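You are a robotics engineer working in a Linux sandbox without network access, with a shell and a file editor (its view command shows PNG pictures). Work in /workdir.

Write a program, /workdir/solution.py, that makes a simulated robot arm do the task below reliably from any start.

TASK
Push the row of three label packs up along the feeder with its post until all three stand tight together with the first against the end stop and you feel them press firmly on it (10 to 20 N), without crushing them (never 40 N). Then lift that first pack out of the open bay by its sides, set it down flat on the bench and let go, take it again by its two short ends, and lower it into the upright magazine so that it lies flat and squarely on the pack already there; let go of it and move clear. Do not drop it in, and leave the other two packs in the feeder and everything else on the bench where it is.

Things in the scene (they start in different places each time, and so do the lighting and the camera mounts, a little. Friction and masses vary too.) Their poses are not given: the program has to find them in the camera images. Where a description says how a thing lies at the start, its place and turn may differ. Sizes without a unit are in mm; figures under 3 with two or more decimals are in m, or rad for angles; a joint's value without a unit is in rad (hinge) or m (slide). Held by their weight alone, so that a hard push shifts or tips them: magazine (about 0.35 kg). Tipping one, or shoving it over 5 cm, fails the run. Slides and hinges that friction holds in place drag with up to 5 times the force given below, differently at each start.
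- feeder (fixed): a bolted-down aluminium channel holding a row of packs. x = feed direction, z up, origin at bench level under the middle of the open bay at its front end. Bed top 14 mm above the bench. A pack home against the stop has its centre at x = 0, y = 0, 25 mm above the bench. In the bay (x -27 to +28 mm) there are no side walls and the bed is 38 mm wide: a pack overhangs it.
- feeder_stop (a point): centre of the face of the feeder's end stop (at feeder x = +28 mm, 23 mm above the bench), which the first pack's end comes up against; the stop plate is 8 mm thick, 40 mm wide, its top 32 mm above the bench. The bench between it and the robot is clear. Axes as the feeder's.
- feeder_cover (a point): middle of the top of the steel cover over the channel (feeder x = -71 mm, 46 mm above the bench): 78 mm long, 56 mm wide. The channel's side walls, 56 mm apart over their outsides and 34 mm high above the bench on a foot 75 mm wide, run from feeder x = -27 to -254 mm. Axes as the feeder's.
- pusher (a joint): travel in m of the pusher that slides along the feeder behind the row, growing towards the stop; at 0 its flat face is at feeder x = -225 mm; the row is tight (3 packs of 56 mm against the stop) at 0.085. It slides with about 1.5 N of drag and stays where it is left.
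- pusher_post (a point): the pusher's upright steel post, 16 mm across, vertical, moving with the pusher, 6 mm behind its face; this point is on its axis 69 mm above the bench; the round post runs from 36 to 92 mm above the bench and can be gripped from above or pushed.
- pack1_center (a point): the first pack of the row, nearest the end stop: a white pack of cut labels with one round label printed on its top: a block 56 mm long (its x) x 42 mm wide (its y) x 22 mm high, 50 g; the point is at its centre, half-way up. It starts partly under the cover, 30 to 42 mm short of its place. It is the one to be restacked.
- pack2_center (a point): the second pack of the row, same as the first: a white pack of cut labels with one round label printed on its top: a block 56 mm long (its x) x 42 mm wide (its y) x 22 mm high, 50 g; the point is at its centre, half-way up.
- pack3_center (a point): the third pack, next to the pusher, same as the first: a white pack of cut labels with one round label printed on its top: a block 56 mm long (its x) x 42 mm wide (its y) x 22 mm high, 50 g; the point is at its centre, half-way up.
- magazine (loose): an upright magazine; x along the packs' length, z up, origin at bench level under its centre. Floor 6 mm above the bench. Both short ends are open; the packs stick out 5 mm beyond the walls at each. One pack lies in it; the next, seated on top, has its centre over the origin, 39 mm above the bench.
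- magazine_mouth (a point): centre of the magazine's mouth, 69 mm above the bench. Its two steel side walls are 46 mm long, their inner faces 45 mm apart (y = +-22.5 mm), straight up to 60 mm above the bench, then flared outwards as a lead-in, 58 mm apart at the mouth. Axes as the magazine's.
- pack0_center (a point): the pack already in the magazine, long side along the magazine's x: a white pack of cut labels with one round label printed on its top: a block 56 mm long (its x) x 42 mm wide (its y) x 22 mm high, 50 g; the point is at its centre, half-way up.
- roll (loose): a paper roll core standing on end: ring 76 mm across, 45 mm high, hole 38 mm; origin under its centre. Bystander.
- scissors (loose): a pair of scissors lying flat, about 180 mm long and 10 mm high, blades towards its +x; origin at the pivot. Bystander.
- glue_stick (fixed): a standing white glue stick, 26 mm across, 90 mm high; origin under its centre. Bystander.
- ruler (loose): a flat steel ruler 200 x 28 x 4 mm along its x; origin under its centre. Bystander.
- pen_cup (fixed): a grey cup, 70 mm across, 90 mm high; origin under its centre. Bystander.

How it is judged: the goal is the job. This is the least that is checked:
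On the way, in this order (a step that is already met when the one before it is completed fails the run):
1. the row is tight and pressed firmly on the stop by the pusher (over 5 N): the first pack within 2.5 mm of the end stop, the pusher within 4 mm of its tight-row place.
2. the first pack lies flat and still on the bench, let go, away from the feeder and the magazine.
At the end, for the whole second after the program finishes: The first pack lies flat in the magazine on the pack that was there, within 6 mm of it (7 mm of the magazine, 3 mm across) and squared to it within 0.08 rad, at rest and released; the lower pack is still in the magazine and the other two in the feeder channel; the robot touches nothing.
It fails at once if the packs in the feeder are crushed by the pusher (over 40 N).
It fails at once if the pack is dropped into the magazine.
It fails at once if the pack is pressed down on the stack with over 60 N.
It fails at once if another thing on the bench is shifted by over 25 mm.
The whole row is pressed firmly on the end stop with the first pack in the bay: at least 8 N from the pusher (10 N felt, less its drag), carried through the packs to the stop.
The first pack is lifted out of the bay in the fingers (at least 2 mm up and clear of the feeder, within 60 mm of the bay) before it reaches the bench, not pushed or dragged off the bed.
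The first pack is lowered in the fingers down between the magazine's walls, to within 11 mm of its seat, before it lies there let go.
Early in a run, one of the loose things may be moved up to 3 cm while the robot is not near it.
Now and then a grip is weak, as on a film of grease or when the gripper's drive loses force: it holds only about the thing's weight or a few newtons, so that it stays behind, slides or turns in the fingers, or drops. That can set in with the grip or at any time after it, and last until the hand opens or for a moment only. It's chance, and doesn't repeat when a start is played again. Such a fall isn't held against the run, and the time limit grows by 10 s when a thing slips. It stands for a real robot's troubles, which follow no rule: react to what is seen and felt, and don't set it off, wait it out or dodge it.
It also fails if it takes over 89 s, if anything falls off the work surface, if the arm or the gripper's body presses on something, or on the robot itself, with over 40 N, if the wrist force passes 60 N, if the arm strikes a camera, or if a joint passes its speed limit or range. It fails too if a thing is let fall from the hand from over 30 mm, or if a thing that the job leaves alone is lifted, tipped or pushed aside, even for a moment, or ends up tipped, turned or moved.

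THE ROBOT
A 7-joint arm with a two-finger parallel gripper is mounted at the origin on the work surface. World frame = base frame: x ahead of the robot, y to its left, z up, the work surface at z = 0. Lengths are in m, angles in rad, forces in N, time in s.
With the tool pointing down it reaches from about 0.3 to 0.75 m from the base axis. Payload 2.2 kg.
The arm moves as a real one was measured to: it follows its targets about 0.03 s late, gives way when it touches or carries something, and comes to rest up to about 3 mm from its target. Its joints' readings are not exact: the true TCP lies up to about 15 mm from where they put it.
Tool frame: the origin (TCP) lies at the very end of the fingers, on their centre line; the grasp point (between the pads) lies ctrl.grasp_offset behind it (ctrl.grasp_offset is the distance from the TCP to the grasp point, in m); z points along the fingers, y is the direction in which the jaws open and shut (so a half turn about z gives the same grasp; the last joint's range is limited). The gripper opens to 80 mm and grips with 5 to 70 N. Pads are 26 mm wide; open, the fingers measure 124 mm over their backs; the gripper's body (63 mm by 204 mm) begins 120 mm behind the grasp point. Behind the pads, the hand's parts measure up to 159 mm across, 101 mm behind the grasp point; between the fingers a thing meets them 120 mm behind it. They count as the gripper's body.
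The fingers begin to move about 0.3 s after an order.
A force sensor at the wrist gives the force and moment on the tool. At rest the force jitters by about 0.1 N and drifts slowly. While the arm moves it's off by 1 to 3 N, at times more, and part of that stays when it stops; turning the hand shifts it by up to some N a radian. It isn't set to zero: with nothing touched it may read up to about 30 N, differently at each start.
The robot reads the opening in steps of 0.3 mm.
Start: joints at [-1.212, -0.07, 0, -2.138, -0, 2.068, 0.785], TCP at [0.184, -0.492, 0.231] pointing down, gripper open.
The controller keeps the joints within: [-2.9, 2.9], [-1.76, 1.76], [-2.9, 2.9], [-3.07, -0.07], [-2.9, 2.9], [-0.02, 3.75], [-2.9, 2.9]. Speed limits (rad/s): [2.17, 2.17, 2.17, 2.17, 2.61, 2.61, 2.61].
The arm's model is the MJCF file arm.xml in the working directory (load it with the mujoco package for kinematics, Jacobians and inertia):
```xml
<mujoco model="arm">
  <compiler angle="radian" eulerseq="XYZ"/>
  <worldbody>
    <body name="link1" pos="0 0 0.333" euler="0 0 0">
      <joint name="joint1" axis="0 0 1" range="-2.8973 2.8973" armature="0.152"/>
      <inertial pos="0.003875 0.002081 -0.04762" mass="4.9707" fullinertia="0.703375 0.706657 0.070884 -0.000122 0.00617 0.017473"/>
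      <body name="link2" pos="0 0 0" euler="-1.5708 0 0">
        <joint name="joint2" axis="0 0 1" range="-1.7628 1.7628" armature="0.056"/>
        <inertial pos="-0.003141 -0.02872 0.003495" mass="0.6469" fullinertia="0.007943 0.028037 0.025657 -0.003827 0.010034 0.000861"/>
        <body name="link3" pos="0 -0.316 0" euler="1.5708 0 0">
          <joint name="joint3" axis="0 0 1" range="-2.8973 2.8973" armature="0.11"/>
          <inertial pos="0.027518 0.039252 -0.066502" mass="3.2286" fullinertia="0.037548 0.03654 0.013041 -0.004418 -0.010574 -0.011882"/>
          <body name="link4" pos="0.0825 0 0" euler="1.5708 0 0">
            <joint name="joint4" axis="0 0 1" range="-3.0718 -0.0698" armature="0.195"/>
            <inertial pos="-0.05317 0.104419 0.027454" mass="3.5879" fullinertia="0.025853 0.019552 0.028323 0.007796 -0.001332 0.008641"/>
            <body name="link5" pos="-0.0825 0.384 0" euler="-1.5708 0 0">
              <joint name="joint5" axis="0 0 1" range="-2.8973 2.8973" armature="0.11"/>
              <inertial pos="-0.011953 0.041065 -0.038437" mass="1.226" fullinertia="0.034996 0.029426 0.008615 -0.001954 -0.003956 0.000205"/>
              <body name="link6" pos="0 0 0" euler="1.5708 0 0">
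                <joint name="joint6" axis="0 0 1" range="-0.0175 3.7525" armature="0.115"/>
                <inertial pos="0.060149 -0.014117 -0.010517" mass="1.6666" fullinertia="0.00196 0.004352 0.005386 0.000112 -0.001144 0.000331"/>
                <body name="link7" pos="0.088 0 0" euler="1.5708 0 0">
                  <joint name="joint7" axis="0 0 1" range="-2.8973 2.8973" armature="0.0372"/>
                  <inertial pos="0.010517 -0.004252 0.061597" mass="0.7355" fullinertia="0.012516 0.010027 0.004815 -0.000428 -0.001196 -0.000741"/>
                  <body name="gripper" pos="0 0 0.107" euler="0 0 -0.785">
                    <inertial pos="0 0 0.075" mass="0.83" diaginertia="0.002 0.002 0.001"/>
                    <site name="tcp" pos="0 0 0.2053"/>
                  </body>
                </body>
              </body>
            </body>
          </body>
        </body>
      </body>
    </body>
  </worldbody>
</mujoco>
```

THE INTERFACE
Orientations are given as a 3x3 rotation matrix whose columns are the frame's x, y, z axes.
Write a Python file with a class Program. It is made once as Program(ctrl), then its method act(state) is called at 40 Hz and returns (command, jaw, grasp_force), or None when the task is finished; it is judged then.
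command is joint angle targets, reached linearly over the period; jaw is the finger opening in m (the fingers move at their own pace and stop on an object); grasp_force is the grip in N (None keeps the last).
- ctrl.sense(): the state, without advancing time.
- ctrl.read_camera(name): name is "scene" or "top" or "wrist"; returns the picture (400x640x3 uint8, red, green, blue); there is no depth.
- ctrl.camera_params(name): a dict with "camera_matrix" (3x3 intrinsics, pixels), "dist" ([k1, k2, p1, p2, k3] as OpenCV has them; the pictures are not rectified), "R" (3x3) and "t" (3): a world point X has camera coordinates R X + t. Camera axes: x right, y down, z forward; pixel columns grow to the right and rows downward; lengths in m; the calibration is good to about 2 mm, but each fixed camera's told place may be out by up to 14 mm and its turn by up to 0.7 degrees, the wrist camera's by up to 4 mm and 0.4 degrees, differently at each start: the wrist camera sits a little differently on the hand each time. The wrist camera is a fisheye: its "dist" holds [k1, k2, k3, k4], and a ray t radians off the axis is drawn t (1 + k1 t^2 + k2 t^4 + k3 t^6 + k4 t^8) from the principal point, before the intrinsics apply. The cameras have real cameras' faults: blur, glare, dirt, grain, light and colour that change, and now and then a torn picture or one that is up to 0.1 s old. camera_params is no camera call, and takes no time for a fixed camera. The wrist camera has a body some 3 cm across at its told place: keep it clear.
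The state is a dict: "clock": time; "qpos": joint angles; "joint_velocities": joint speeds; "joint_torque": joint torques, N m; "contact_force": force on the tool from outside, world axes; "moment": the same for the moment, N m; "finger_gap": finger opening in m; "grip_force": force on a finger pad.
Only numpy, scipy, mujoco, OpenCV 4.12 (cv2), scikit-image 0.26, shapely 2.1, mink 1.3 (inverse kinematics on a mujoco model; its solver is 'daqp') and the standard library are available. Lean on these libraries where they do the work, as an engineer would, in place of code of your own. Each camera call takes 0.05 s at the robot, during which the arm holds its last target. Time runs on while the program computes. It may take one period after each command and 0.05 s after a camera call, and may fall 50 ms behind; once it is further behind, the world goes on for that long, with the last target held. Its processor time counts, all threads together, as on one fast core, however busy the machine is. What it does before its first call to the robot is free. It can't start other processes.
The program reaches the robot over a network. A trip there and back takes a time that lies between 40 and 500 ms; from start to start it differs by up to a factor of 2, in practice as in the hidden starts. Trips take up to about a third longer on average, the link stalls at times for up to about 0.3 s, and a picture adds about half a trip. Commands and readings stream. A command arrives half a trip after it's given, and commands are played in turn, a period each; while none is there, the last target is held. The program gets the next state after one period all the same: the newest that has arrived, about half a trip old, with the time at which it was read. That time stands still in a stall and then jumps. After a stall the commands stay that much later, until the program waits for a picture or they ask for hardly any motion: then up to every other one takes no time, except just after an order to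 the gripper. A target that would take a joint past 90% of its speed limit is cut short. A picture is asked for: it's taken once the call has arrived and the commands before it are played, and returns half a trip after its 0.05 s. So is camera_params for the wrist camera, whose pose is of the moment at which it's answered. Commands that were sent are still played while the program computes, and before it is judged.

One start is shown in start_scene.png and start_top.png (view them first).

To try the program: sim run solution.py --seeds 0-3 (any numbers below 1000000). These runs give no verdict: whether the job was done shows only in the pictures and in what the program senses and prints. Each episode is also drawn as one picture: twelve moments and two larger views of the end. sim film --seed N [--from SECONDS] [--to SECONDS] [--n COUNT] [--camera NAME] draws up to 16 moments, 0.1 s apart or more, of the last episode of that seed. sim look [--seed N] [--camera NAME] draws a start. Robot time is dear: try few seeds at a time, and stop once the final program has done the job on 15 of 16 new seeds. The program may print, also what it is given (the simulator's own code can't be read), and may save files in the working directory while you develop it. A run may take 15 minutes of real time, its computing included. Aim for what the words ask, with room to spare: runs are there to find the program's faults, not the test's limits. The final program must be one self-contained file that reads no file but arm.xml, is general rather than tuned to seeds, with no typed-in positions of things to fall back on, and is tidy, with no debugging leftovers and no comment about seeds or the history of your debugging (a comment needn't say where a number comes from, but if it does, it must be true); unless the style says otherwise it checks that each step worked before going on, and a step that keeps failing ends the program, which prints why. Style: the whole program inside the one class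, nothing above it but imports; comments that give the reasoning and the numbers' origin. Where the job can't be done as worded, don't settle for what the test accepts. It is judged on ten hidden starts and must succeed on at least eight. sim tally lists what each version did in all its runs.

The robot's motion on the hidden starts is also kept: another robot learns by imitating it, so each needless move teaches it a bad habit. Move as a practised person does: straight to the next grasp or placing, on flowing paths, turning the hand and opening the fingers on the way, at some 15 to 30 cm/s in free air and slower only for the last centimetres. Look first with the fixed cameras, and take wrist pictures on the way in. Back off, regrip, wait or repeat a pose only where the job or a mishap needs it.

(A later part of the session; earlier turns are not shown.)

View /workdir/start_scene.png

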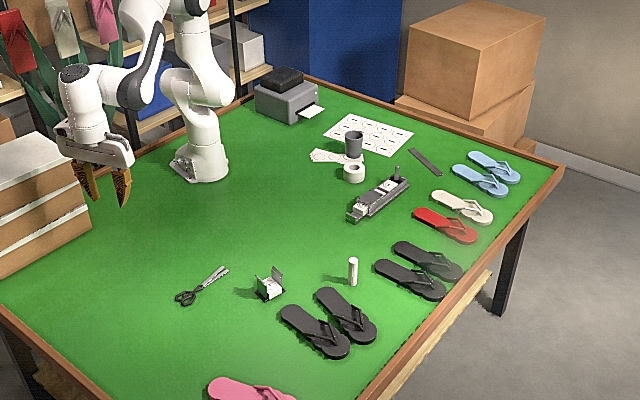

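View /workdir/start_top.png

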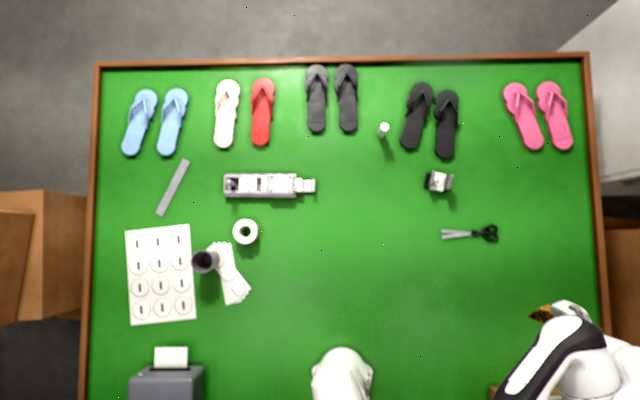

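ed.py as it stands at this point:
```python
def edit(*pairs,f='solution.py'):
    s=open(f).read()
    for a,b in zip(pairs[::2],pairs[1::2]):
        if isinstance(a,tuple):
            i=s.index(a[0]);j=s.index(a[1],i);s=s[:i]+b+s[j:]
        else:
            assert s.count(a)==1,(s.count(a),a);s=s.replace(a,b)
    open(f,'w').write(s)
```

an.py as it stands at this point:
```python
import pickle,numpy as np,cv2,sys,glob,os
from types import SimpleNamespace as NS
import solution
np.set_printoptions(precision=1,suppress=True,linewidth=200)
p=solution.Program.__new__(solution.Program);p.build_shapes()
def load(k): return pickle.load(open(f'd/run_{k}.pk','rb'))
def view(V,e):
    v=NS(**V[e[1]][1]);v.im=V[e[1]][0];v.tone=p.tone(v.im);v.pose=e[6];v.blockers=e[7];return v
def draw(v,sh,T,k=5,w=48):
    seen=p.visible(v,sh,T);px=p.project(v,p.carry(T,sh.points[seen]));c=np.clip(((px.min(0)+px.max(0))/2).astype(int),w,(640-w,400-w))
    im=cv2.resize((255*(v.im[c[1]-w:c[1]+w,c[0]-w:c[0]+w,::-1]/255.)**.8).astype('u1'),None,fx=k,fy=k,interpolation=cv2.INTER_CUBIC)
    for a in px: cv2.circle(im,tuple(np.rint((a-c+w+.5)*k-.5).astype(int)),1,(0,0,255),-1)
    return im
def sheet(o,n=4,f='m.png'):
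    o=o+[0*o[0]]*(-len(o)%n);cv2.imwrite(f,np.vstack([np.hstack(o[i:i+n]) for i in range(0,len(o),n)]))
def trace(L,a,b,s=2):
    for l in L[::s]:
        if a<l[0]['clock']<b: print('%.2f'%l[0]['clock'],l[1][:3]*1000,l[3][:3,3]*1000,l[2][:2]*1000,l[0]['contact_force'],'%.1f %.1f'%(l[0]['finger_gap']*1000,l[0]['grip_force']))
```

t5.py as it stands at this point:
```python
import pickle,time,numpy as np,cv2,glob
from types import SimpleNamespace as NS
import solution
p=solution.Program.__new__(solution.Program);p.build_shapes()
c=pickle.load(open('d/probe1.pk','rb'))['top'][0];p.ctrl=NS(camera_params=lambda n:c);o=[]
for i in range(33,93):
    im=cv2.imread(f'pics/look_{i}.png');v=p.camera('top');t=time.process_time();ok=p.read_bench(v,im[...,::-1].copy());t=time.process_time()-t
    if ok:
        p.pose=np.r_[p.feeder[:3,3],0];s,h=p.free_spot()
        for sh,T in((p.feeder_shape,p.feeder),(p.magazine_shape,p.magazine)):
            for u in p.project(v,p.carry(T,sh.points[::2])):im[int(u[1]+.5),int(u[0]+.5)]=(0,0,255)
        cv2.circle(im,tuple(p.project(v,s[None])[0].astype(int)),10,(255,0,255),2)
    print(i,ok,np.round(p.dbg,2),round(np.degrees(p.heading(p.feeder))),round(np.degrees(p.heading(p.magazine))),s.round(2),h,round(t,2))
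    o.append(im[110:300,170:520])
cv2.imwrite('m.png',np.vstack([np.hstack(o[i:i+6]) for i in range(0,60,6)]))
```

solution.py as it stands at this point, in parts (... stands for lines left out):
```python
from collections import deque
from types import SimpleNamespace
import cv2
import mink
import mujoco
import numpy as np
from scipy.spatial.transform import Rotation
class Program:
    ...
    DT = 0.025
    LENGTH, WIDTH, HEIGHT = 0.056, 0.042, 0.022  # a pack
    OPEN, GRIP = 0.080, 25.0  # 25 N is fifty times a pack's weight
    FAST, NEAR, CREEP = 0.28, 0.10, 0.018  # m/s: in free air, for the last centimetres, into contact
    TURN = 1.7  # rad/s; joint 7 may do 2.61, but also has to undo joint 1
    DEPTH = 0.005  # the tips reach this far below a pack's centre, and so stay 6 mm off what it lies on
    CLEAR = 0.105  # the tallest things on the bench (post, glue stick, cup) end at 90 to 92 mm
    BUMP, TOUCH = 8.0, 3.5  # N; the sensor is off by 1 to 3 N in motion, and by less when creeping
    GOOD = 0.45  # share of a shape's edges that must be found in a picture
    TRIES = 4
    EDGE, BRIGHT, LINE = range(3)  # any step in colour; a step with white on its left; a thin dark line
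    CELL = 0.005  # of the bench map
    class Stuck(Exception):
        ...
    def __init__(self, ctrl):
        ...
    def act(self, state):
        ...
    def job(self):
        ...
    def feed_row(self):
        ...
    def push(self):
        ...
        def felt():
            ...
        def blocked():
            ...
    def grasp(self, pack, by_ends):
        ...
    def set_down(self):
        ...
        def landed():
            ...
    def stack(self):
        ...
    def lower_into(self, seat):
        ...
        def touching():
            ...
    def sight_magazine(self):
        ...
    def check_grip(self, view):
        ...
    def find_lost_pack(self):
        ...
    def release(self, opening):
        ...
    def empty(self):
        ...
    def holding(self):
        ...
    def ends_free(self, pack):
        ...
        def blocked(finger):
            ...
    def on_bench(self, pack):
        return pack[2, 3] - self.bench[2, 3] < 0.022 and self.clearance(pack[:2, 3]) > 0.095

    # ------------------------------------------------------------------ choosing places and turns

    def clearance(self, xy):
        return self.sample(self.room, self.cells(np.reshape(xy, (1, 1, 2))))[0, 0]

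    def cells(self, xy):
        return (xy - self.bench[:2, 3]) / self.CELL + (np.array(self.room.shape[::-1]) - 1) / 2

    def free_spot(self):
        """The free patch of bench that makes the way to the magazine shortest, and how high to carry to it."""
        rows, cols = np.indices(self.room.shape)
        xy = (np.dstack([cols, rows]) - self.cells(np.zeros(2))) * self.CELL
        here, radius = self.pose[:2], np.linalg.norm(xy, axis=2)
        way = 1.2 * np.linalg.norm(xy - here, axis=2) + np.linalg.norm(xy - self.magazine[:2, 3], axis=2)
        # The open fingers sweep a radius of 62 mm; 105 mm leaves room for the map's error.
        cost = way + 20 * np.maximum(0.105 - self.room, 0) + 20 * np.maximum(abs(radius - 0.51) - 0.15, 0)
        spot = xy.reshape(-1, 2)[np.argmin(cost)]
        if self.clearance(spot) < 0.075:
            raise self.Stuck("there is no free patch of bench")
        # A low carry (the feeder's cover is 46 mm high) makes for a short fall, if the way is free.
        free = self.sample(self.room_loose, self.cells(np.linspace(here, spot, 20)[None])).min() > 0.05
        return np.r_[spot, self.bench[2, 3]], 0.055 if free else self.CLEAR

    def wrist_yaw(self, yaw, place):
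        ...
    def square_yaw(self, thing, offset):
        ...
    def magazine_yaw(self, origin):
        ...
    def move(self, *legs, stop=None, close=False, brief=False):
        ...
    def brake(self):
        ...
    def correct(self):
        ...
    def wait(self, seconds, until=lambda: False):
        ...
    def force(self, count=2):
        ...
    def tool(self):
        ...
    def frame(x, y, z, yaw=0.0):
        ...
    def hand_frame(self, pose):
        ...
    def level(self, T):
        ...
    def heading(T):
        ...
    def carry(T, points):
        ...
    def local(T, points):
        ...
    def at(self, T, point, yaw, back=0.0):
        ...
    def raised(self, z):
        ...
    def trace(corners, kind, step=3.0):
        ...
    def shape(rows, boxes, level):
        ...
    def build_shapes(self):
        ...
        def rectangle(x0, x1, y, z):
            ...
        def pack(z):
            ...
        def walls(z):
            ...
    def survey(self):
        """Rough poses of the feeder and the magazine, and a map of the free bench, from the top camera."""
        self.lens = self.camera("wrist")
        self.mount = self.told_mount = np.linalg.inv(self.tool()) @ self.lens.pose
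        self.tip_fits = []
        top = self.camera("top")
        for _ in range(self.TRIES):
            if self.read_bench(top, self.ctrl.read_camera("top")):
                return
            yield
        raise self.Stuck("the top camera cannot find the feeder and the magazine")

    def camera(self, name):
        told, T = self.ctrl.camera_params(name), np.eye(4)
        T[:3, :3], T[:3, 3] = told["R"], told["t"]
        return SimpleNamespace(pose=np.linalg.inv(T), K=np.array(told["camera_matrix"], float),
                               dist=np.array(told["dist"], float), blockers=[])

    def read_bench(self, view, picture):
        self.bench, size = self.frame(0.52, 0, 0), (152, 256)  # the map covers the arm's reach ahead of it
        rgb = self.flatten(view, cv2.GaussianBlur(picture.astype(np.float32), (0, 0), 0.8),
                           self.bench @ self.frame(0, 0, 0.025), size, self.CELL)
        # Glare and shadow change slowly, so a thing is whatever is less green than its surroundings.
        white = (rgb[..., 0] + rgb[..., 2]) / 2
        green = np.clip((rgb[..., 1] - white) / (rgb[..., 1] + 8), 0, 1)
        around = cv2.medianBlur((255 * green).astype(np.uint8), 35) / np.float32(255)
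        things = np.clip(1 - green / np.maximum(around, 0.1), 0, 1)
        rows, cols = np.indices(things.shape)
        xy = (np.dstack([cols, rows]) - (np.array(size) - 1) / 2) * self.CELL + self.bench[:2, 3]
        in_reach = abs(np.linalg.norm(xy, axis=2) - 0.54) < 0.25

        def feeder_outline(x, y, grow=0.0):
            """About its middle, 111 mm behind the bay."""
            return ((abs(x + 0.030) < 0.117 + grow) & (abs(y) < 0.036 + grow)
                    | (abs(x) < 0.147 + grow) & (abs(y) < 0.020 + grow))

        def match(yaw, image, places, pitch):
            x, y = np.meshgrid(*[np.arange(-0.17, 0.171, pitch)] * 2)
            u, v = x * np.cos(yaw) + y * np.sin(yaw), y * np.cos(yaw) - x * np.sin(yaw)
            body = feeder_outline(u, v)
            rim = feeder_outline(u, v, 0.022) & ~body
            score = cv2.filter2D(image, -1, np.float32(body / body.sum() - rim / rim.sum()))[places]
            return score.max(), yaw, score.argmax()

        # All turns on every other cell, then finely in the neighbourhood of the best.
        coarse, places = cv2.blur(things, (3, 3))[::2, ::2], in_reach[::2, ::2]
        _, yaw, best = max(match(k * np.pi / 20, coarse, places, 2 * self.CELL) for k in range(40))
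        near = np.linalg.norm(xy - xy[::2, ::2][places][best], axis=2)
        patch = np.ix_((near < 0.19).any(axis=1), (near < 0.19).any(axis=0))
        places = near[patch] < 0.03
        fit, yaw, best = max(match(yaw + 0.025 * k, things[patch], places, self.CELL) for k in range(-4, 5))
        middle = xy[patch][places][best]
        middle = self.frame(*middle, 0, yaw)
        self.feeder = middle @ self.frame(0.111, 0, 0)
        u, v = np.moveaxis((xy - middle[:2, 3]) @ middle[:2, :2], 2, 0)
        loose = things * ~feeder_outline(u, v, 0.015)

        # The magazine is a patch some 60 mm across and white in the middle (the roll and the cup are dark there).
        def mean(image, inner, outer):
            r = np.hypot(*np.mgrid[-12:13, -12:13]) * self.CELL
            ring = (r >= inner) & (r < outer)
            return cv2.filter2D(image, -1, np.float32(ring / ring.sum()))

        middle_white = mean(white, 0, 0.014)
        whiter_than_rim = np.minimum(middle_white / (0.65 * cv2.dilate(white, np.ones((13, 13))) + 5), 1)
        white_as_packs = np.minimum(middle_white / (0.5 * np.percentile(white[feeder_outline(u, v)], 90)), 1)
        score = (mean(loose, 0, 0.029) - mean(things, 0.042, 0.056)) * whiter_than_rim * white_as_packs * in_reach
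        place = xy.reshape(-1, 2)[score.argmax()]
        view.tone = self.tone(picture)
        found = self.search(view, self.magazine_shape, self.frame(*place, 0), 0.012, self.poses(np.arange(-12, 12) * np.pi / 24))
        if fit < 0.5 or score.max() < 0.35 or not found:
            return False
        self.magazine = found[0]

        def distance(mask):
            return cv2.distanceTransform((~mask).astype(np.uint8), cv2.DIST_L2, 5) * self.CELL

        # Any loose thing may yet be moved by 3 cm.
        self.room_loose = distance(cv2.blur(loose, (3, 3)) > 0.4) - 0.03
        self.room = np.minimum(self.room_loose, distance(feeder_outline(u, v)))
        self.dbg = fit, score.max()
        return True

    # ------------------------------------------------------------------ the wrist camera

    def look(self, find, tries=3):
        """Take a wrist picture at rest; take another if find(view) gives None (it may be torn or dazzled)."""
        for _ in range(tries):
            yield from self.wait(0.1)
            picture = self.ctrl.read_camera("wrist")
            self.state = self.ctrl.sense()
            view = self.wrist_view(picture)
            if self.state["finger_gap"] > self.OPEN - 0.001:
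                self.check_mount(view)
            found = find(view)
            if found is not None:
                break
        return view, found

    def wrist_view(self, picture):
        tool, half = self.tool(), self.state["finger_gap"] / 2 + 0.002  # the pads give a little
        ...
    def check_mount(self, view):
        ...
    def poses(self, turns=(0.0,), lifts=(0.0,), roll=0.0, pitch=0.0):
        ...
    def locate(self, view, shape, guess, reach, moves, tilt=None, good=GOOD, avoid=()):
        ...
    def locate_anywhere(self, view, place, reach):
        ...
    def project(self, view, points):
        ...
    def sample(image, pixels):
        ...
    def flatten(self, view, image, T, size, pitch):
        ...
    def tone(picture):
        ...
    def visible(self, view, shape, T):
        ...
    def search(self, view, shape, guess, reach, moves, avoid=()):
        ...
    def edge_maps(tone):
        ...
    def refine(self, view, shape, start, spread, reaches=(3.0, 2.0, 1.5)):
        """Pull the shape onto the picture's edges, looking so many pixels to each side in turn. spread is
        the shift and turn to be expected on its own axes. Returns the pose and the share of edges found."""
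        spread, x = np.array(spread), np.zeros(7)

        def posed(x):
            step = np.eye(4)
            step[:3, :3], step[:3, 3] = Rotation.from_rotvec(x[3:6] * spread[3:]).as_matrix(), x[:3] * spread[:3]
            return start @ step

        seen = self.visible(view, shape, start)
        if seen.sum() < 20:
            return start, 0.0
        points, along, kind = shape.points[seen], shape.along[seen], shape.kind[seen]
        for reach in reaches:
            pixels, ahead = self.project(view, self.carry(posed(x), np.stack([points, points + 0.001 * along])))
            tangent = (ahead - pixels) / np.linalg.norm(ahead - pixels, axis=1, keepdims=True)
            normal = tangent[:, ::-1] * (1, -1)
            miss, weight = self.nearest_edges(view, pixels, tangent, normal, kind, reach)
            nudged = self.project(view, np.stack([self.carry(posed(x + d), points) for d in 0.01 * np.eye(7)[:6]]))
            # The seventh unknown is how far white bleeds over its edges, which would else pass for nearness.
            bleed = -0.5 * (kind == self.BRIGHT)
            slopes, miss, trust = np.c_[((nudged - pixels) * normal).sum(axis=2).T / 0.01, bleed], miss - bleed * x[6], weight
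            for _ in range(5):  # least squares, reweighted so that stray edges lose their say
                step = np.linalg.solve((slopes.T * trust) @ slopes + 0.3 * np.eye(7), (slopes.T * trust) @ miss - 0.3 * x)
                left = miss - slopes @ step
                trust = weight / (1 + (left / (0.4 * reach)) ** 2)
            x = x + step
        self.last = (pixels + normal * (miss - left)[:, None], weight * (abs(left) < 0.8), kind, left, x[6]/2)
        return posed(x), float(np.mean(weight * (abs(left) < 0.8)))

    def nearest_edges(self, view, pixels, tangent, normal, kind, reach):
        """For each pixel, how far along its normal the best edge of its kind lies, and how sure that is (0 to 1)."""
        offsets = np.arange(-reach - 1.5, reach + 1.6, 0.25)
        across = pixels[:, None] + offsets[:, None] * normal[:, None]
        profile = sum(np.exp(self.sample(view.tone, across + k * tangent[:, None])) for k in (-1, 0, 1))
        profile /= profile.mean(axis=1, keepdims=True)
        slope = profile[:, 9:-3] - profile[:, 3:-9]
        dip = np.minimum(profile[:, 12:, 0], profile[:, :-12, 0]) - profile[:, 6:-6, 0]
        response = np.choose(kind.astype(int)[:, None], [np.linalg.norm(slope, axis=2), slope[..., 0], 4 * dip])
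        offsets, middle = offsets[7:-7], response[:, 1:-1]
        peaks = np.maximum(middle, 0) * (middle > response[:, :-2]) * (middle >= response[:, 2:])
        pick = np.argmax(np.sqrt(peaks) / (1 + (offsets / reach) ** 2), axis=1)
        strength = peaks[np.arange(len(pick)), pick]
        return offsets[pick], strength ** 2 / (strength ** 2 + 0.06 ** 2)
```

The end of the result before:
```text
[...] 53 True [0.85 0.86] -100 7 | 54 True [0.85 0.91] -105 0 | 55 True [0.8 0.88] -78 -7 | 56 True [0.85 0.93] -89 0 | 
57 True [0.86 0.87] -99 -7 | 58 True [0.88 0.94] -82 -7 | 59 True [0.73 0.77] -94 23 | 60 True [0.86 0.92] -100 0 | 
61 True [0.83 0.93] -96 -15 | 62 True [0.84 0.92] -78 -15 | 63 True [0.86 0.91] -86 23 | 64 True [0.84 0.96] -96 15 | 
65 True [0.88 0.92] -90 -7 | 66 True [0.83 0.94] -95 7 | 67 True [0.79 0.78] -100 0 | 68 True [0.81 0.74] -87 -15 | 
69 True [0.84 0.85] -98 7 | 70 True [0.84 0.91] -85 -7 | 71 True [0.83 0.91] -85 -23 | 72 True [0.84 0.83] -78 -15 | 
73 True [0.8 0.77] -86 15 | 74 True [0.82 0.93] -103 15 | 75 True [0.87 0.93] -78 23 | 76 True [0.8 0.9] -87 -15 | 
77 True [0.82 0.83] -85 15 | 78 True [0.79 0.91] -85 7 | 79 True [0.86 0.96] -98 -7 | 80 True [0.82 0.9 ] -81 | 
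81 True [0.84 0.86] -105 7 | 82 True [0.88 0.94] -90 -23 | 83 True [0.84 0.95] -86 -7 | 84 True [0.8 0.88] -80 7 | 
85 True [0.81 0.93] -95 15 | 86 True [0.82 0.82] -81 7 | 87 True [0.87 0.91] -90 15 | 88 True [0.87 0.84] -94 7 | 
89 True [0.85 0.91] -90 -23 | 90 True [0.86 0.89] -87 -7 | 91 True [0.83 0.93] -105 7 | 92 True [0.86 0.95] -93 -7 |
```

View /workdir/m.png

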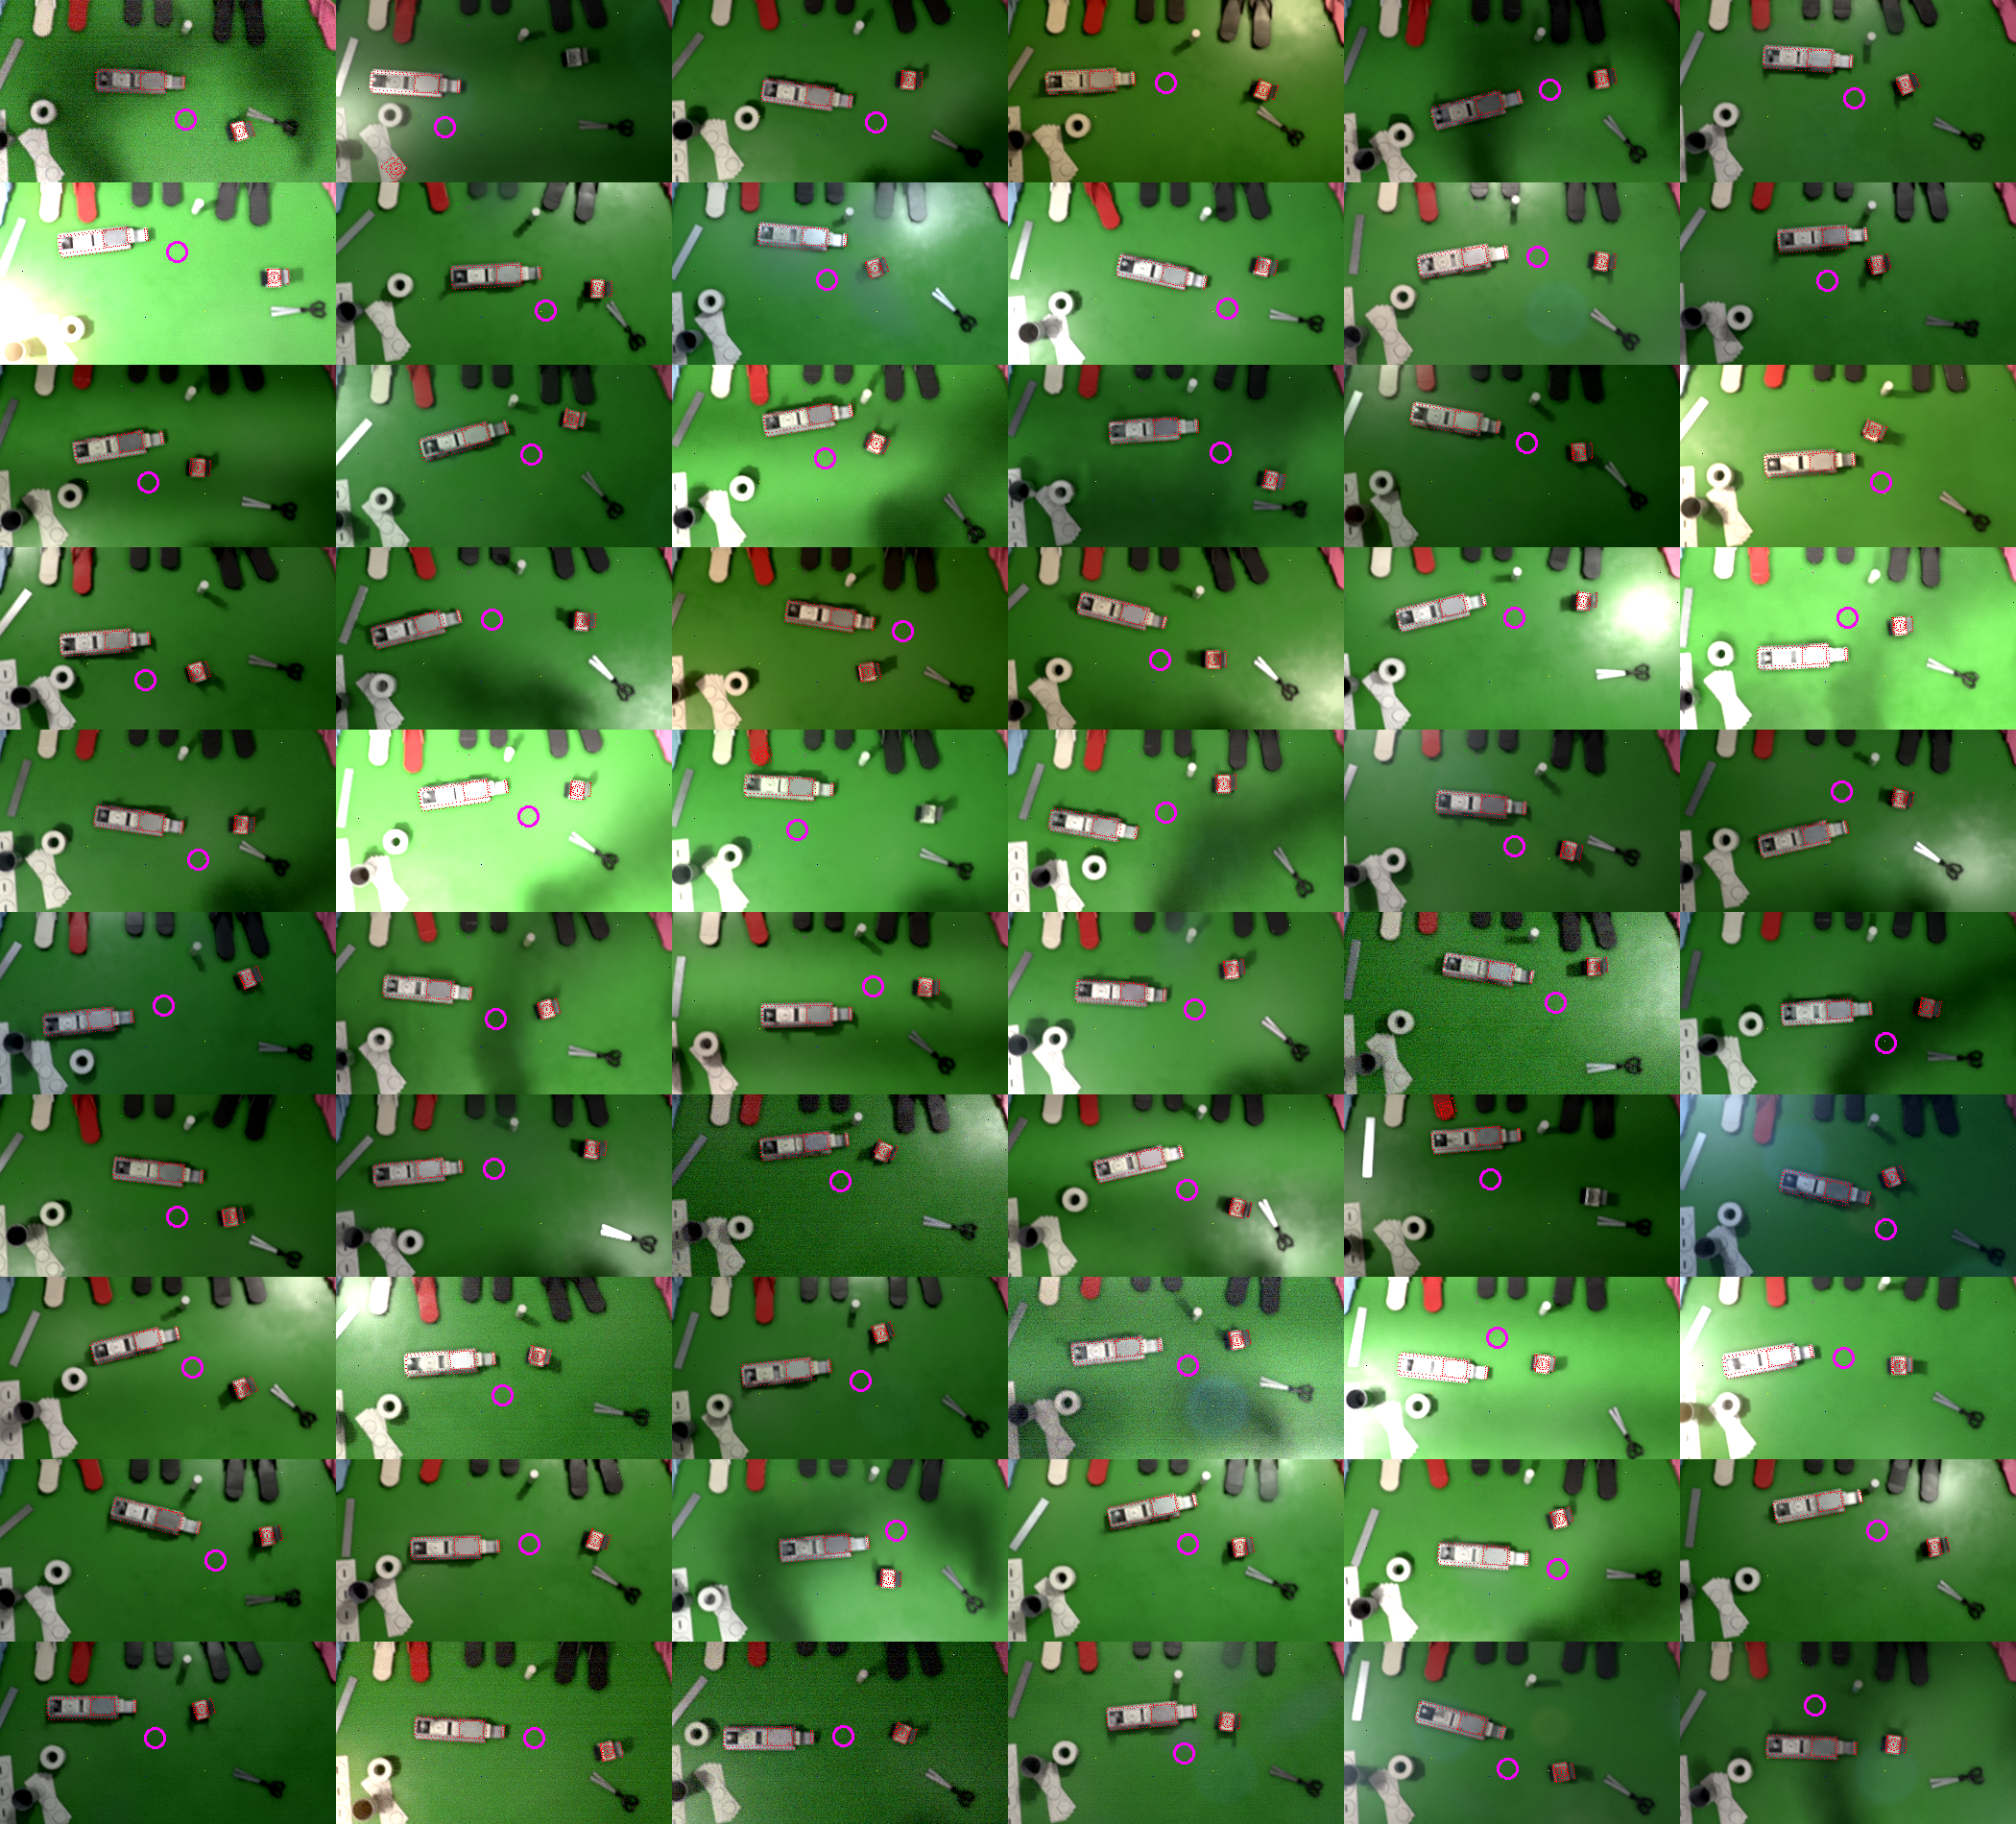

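```bash
cd /workdir; cat > e5.py <<'E'
from ed import edit
edit(("    def read_bench","    # ------------------------------------------------------------------ the wrist camera"),
'''    def read_bench(self, view, picture):
        size = (152, 256)  # the map covers the arm's reach ahead of it
        rgb = self.flatten(view, cv2.GaussianBlur(picture.astype(np.float32), (0, 0), 0.8),
                           self.bench @ self.frame(0, 0, 0.025), size, self.CELL)
        # Glare and shadow change slowly, so a thing is whatever is less green than its surroundings.
        white = (rgb[..., 0] + rgb[..., 2]) / 2
        green = np.clip((rgb[..., 1] - white) / (rgb[..., 1] + 8), 0, 1)
        around = cv2.medianBlur((255 * green).astype(np.uint8), 35) / np.float32(255)
        things = np.clip(1 - green / np.maximum(around, 0.1), 0, 1)
        xy = self.cell_places(things.shape)
        in_reach = abs(np.linalg.norm(xy, axis=2) - 0.54) < 0.25

        middle, feeder_score = self.spot_feeder(things, xy, in_reach)
        u, v = np.moveaxis((xy - middle[:2, 3]) @ middle[:2, :2], 2, 0)
        feeder, loose = self.feeder_outline(u, v), things * ~self.feeder_outline(u, v, 0.015)
        score = self.magazine_likeness(loose, white / np.percentile(white[feeder], 90)) * in_reach
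        view.tone = self.tone(picture)
        found = self.search(view, self.magazine_shape, self.frame(*xy.reshape(-1, 2)[score.argmax()], 0), 0.012,
                            self.poses(np.arange(-12, 12) * np.pi / 24))
        if feeder_score < 0.5 or score.max() < 0.3 or not found:
            return False
        self.feeder, self.magazine = middle @ self.frame(0.111, 0, 0), found[0]

        def distance(mask):
            return cv2.distanceTransform((~mask).astype(np.uint8), cv2.DIST_L2, 5) * self.CELL

        # Any loose thing may yet be moved by 3 cm.
        self.room_loose = distance(cv2.blur(loose, (3, 3)) > 0.4) - 0.03
        self.room = np.minimum(self.room_loose, distance(feeder))
        self.dbg = feeder_score, score
        return True

    @staticmethod
    def feeder_outline(x, y, grow=0.0):
        """The foot and the bay seen from above, about the feeder's middle, 111 mm behind its origin."""
        return ((abs(x + 0.030) < 0.117 + grow) & (abs(y) < 0.036 + grow)
                | (abs(x) < 0.147 + grow) & (abs(y) < 0.020 + grow))

    def spot_feeder(self, things, xy, in_reach):
        """The pose at which the feeder's outline is best filled, with bare bench around it; and how well (0 to 1)."""
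        def match(yaw, image, places, pitch):
            x, y = np.meshgrid(*[np.arange(-0.17, 0.171, pitch)] * 2)
            u, v = x * np.cos(yaw) + y * np.sin(yaw), y * np.cos(yaw) - x * np.sin(yaw)
            body = self.feeder_outline(u, v)
            rim = self.feeder_outline(u, v, 0.022) & ~body
            score = cv2.filter2D(image, -1, np.float32(body / body.sum() - rim / rim.sum()))[places]
            return score.max(), yaw, score.argmax()

        # All turns on every other cell, then finely in the neighbourhood of the best.
        coarse, places = cv2.blur(things, (3, 3))[::2, ::2], in_reach[::2, ::2]
        _, yaw, best = max(match(k * np.pi / 20, coarse, places, 2 * self.CELL) for k in range(40))
        near = np.linalg.norm(xy - xy[::2, ::2][places][best], axis=2)
        patch = np.ix_((near < 0.19).any(axis=1), (near < 0.19).any(axis=0))
        places = near[patch] < 0.03
        score, yaw, best = max(match(yaw + 0.025 * k, things[patch], places, self.CELL) for k in range(-4, 5))
        return self.frame(*xy[patch][places][best], 0, yaw), score

    def magazine_likeness(self, things, white):
        """For each cell, 0 to 1: the magazine is a patch 60 mm across that stands alone and is white in the middle.
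        white is the brightness as a share of that of the packs in the feeder."""
        def mean(image, inner, outer):
            r = np.hypot(*np.mgrid[-12:13, -12:13]) * self.CELL
            ring = (r >= inner) & (r < outer)
            return cv2.filter2D(image, -1, np.float32(ring / ring.sum()))

        patch = mean(things, 0, 0.029) - mean(things, 0.042, 0.056)
        # With thin things such as scissors wiped away, it is no part of something larger, as the end of a sandal is.
        solid = cv2.morphologyEx(np.uint8(cv2.blur(things, (3, 3)) > 0.45), cv2.MORPH_OPEN,
                                 cv2.getStructuringElement(cv2.MORPH_ELLIPSE, (7, 7)))
        _, labels, stats, _ = cv2.connectedComponentsWithStats(solid)
        alone = np.where(stats[labels, cv2.CC_STAT_AREA] * self.CELL ** 2 < 0.007, 1, 0.5)
        # The roll and the cup are darker in the middle than at the rim; shadow may dim the magazine as a whole.
        middle = mean(white, 0, 0.014)
        filled = np.minimum(middle / (0.65 * cv2.dilate(white, np.ones((13, 13))) + 0.01), 1)
        return patch * alone * filled * np.clip(middle / 0.4, 0.5, 1)

''',
'''        top = self.camera("top")''','''        self.bench = self.frame(0.52, 0, 0)  # the middle of the bench map, half-way through the arm's reach
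        top = self.camera("top")''',
'''        rows, cols = np.indices(self.room.shape)
        xy = (np.dstack([cols, rows]) - self.cells(np.zeros(2))) * self.CELL
''','''        xy = self.cell_places(self.room.shape)
''',
'''    def cells(self, xy):''','''    def cell_places(self, shape):
        return (np.dstack(np.indices(shape)[::-1]) - (np.array(shape[::-1]) - 1) / 2) * self.CELL + self.bench[:2, 3]

    def cells(self, xy):''')
E
python e5.py; cat > t5.py <<'E'
import pickle,time,numpy as np,cv2,glob
from types import SimpleNamespace as NS
import solution
p=solution.Program.__new__(solution.Program);p.build_shapes();p.bench=p.frame(.52,0,0)
c=pickle.load(open('d/probe1.pk','rb'))['top'][0];p.ctrl=NS(camera_params=lambda n:c);o=[];R=[]
for i in list(range(1,7))+list(range(9,153)):
    im=cv2.imread(f'pics/look_{i}.png');v=p.camera('top');ok=p.read_bench(v,im[...,::-1].copy());assert ok,i
    s=p.dbg[1].copy();a=s.max();cv2.circle(s,cv2.minMaxLoc(s)[3],12,0,-1);b=s.max()
    u=p.project(v,p.magazine[None,:3,3])[0].astype(int);t=cv2.resize(im[u[1]-22:u[1]+22,u[0]-22:u[0]+22],None,fx=3,fy=3,interpolation=cv2.INTER_CUBIC)
    o.append(cv2.putText(t,'%d %d'%(i,np.degrees(p.heading(p.magazine))),(2,12),0,.45,(0,0,255)));R.append((round(a-b,2),i,round(a,2),round(float(p.dbg[0]),2)))
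print(np.array(sorted(R)[:10]),min(r[3] for r in R))
cv2.imwrite('m.png',np.vstack([np.hstack(o[i:i+15]) for i in range(0,150,15)]))
E
for s in $(seq 91 150); do sim look --seed $s --camera top >/dev/null; done; python t5.py
(cat solution.py wrap.txt fault.txt; echo "FAULTS={439195:'carry1',420409:'aim+',442463:'aim-'}") > devf.py;  sim run devf.py --seeds 9-10 | grep -v "drawn\|printed\|feeder_sh\|== push"
```

View /workdir/m.png

```text
[[7.00e-02 1.25e+02 7.00e-01 6.70e-01]
 [1.10e-01 3.90e+01 8.60e-01 8.80e-01]
 [1.10e-01 1.35e+02 7.00e-01 8.80e-01]
 [1.70e-01 1.07e+02 7.60e-01 7.80e-01]
 [1.70e-01 1.20e+02 8.40e-01 8.50e-01]
 [1.80e-01 1.19e+02 7.20e-01 8.30e-01]
 [1.90e-01 4.10e+01 7.30e-01 7.80e-01]
 [1.90e-01 6.70e+01 8.00e-01 7.90e-01]
 [1.90e-01 8.40e+01 8.80e-01 8.00e-01]
 [1.90e-01 1.44e+02 6.70e-01 7.60e-01]] 0.67
seed 9: ran (26.65 s, 0.38 s of it while the program computed)
  peaks (forces smoothed over 0.04 s; joint_speed as a share of its limit): {'wrist_N': 18.17, 'joint_speed': 0.73}
    4.0 mount [ 3.6 -1.2  0. ]
    9.8 mount [ 1.6 -1.4 -0.2]
    9.8 pack_shape 0.69 [621.7 -39.   25.4] -81.7 d [ 1.9 -2.5 -0.8] roll 0.00 cpu 0.02
    11.4 == grasp True Fmax [0.9 0.8 2.2] [-3.3 -1.5 -1.1] gap 40.0 grip 25
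    13.5 release at [504.4 -81.9   5.4] bench z 0.4 mag z 0.4 [ 0.1  0.  -5.6]
    15.9 mount [ 0.8 -1.4 -0. ]
    15.9 pack_shape 0.89 [504.3 -81.7  11.3] -134.4 d [ 0.1 -0.3  0.3] roll 0.00 cpu 0.04
    15.9 == set_down T Fmax [6.5 4.  5.4] [-0.7 -0.7 -5.5] gap 79.9 grip 0
    17.2 == grasp True Fmax [0.8 1.1 1.2] [-0.5 -0.6 -0.8] gap 53.9 grip 26
    18.8 magazine_shape 0.85 [ 637.3 -198.9    4. ] -9.6 d [-20.8 -33.9   3.5] roll 0.00 cpu 0.14
    18.8 pack_shape 0.33 [ 642.3 -101.9  111.2] -170.8 d [-0.2 -0.6  1.6] roll -0.07 cpu 0.03
    18.8 held [-0.6  0.1 -5.9] goal z 37.1
    20.7 CATCH [ 638.1 -196.5   65.4]
    21.6 CATCH [ 638.6 -197.    65.6]
    23.5 == lower True Fmax [ 0.3  1.8 14.2] [-4.2 -2.3 -1.5] gap 53.9 grip 25
    23.5 release at [ 637.9 -198.2   34.5] bench z 0.4 mag z 4.0 [-0.6  0.1 -5.9]
    25.2 stacked_shape 0.7 [ 638.5 -197.9   40.7] -9.4 d [ 1.   1.2 -2.3] roll 0.00 cpu 0.06
    25.2 == stack True Fmax [ 1.7  0.5 13.7] [-3.9 -4.1 -3.2] gap 74.1 grip 0
    The pack lies on the stack.
    25.2 saved 420409
seed 10: ran (25.16 s, 0.39 s of it while the program computed)
  peaks (forces smoothed over 0.04 s; joint_speed as a share of its limit): {'wrist_N': 18.58, 'joint_speed': 0.75}
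    3.8 mount [ 1.5  2.7 -1.2]
    9.5 mount [ 2.5  2.9 -2. ]
    9.5 pack_shape 0.83 [510.3 -56.   25. ] -99.6 d [3.6 3.4 4.6] roll 0.00 cpu 0.03
    11.1 == grasp True Fmax [1.1 0.7 1.1] [-1.2 -1.2 -0.9] gap 40.0 grip 24
    13.1 release at [ 527.7 -187.7    5.6] bench z 0.0 mag z 0.0 [ 0.   0.  -5.4]
    15.4 mount [ 3.   3.  -1.5]
    15.4 pack_shape 0.9 [ 529.8 -187.9    9.7] -143.5 d [-1.6  1.4 -1.3] roll 0.00 cpu 0.04
    15.4 == set_down T Fmax [1.3 3.5 9.9] [-5.2 -3.5 -5.9] gap 79.9 grip 0
    16.8 == grasp True Fmax [1.  0.3 1.4] [-0.9 -1.  -0.3] gap 54.6 grip 18
    18.5 magazine_shape 0.59 [ 694.7 -177.     2.5] -11.6 d [ 4.2 30.3  2.5] roll 0.00 cpu 0.14
    18.5 pack_shape 0.35 [ 705.4 -265.9  112.3] -171.2 d [ 1.1 -1.1  3.3] roll 0.01 cpu 0.03
    18.5 held [ 1.1 -0.5 -6.9] goal z 34.7
    20.3 CATCH [ 694.4 -182.    63.9]
    22.2 == lower True Fmax [ 0.5  1.8 10.4] [-2.9 -1.3 -0.9] gap 53.9 grip 25
    22.2 release at [ 694.6 -180.9   33. ] bench z 0.0 mag z 2.5 [ 1.1 -0.5 -6.9]
    23.8 stacked_shape 0.84 [ 695.1 -178.8   40.7] -11.6 d [ 0.8 -1.6 -0.9] roll 0.00 cpu 0.07
    23.8 == stack True Fmax [1.8 1.7 9.7] [-3.1 -3.3 -2.1] gap 74.1 grip 0
    The pack lies on the stack.
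    23.8 saved 442463
2 run
```

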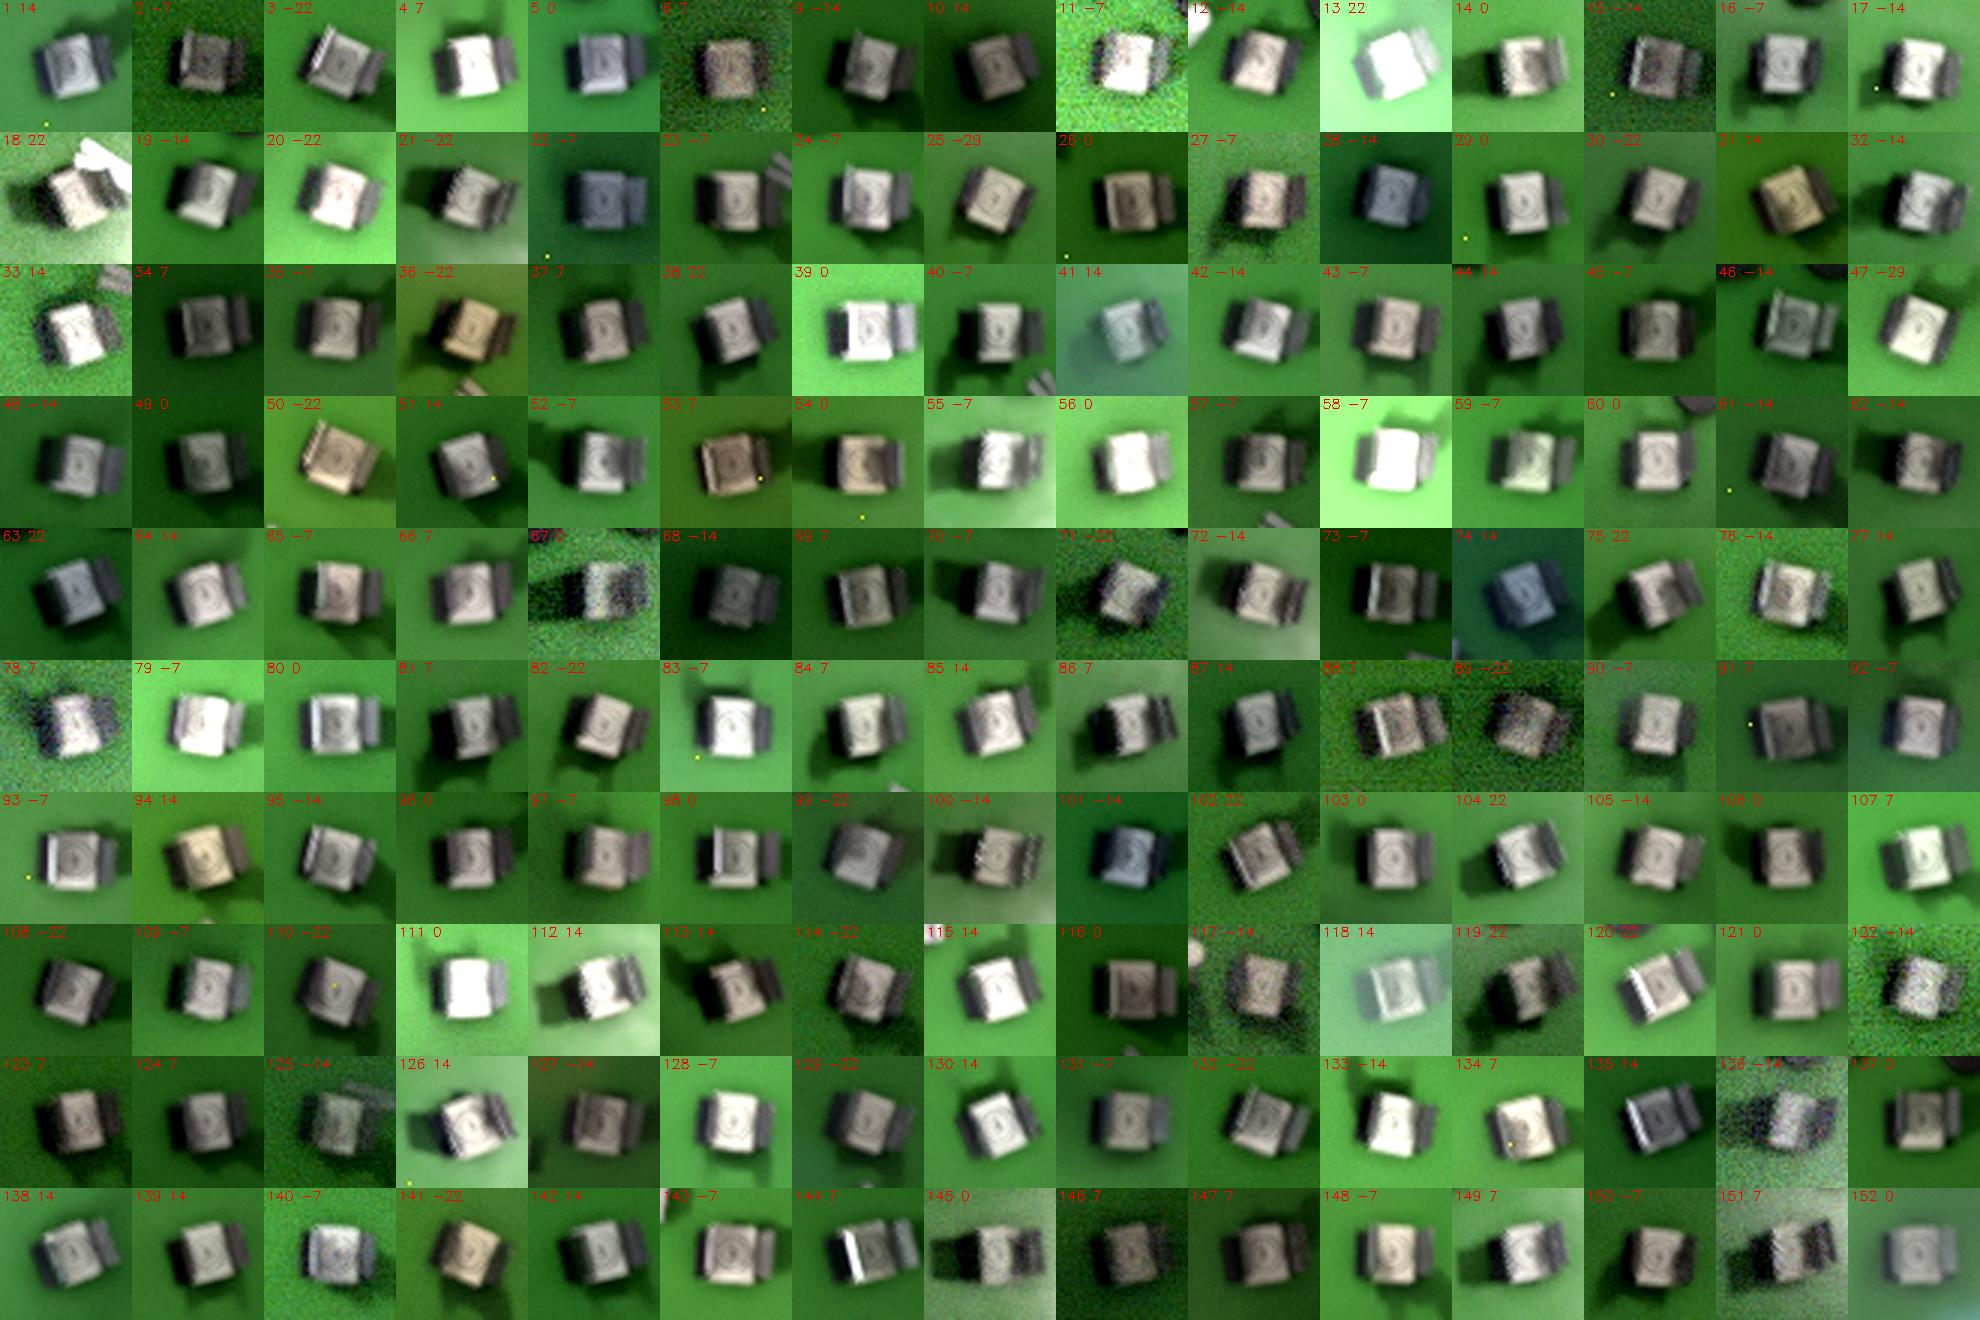

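```bash
cd /workdir; cat > e6.py <<'E'
from ed import edit
edit(
"            miss, weight = self.nearest_edges(","            miss, weight, dazzled = self.nearest_edges(",
"return posed(x), float(np.mean(weight * (abs(left) < 0.8)))","""# A line in burnt-out white cannot be seen, so missing it counts for little against the fit.
        return posed(x), float(np.sum(weight * (abs(left) < 0.8)) / np.sum(1 - 0.7 * dazzled * (1 - weight)))""",
'''how far along its normal the best edge of its kind lies, and how sure that is (0 to 1)."""''','''how far along its normal the best edge of its kind lies, how sure that is (0 to 1),
        and whether it is a line in burnt-out white."""''',
'''for k in (-1, 0, 1))
        profile /=''','''for k in (-1, 0, 1)) / 3
        dazzled = (kind == self.LINE) & (np.median(profile[..., 0], axis=1) - 30 > 240)
        profile /=''',
"(strength ** 2 + 0.06 ** 2)","(strength ** 2 + 0.06 ** 2), dazzled")
E
python e6.py; cat > t11.py <<'E'
from an import *
o=[];R=[]
for f in sorted(glob.glob('d/run_*')):
    L,V,E=pickle.load(open(f,'rb'))
    for e in E[1:]:
        if e[0]=='pack_shape' and len(e[7])==1 and V[e[1]][2]['finger_gap']<.058 and e[5] is not None:
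            v=view(V,e);T=p.locate(v,p.pack_shape,e[2],.012,p.poses(lifts=(0,-.008)),tilt=(.05,.005),good=0);R.append((p.quality,T[2,1],len(R),v,T))
R.sort();print([(round(r[0],2),round(r[1],2).item()) for r in R]);sheet([draw(r[3],p.pack_shape,r[4]) for r in R[:4]])
E
python t11.py
```

View /workdir/m.png

```text
[(0.5, 0.01), (0.5, -0.07), (0.69, 0.01), (0.7, 0.06), (0.7, 0.04), (0.71, -0.02), (0.72, 0.04), (0.8, 0.02), (0.8, -0.03), (0.83, 0.05), (0.84, -0.03)]
```

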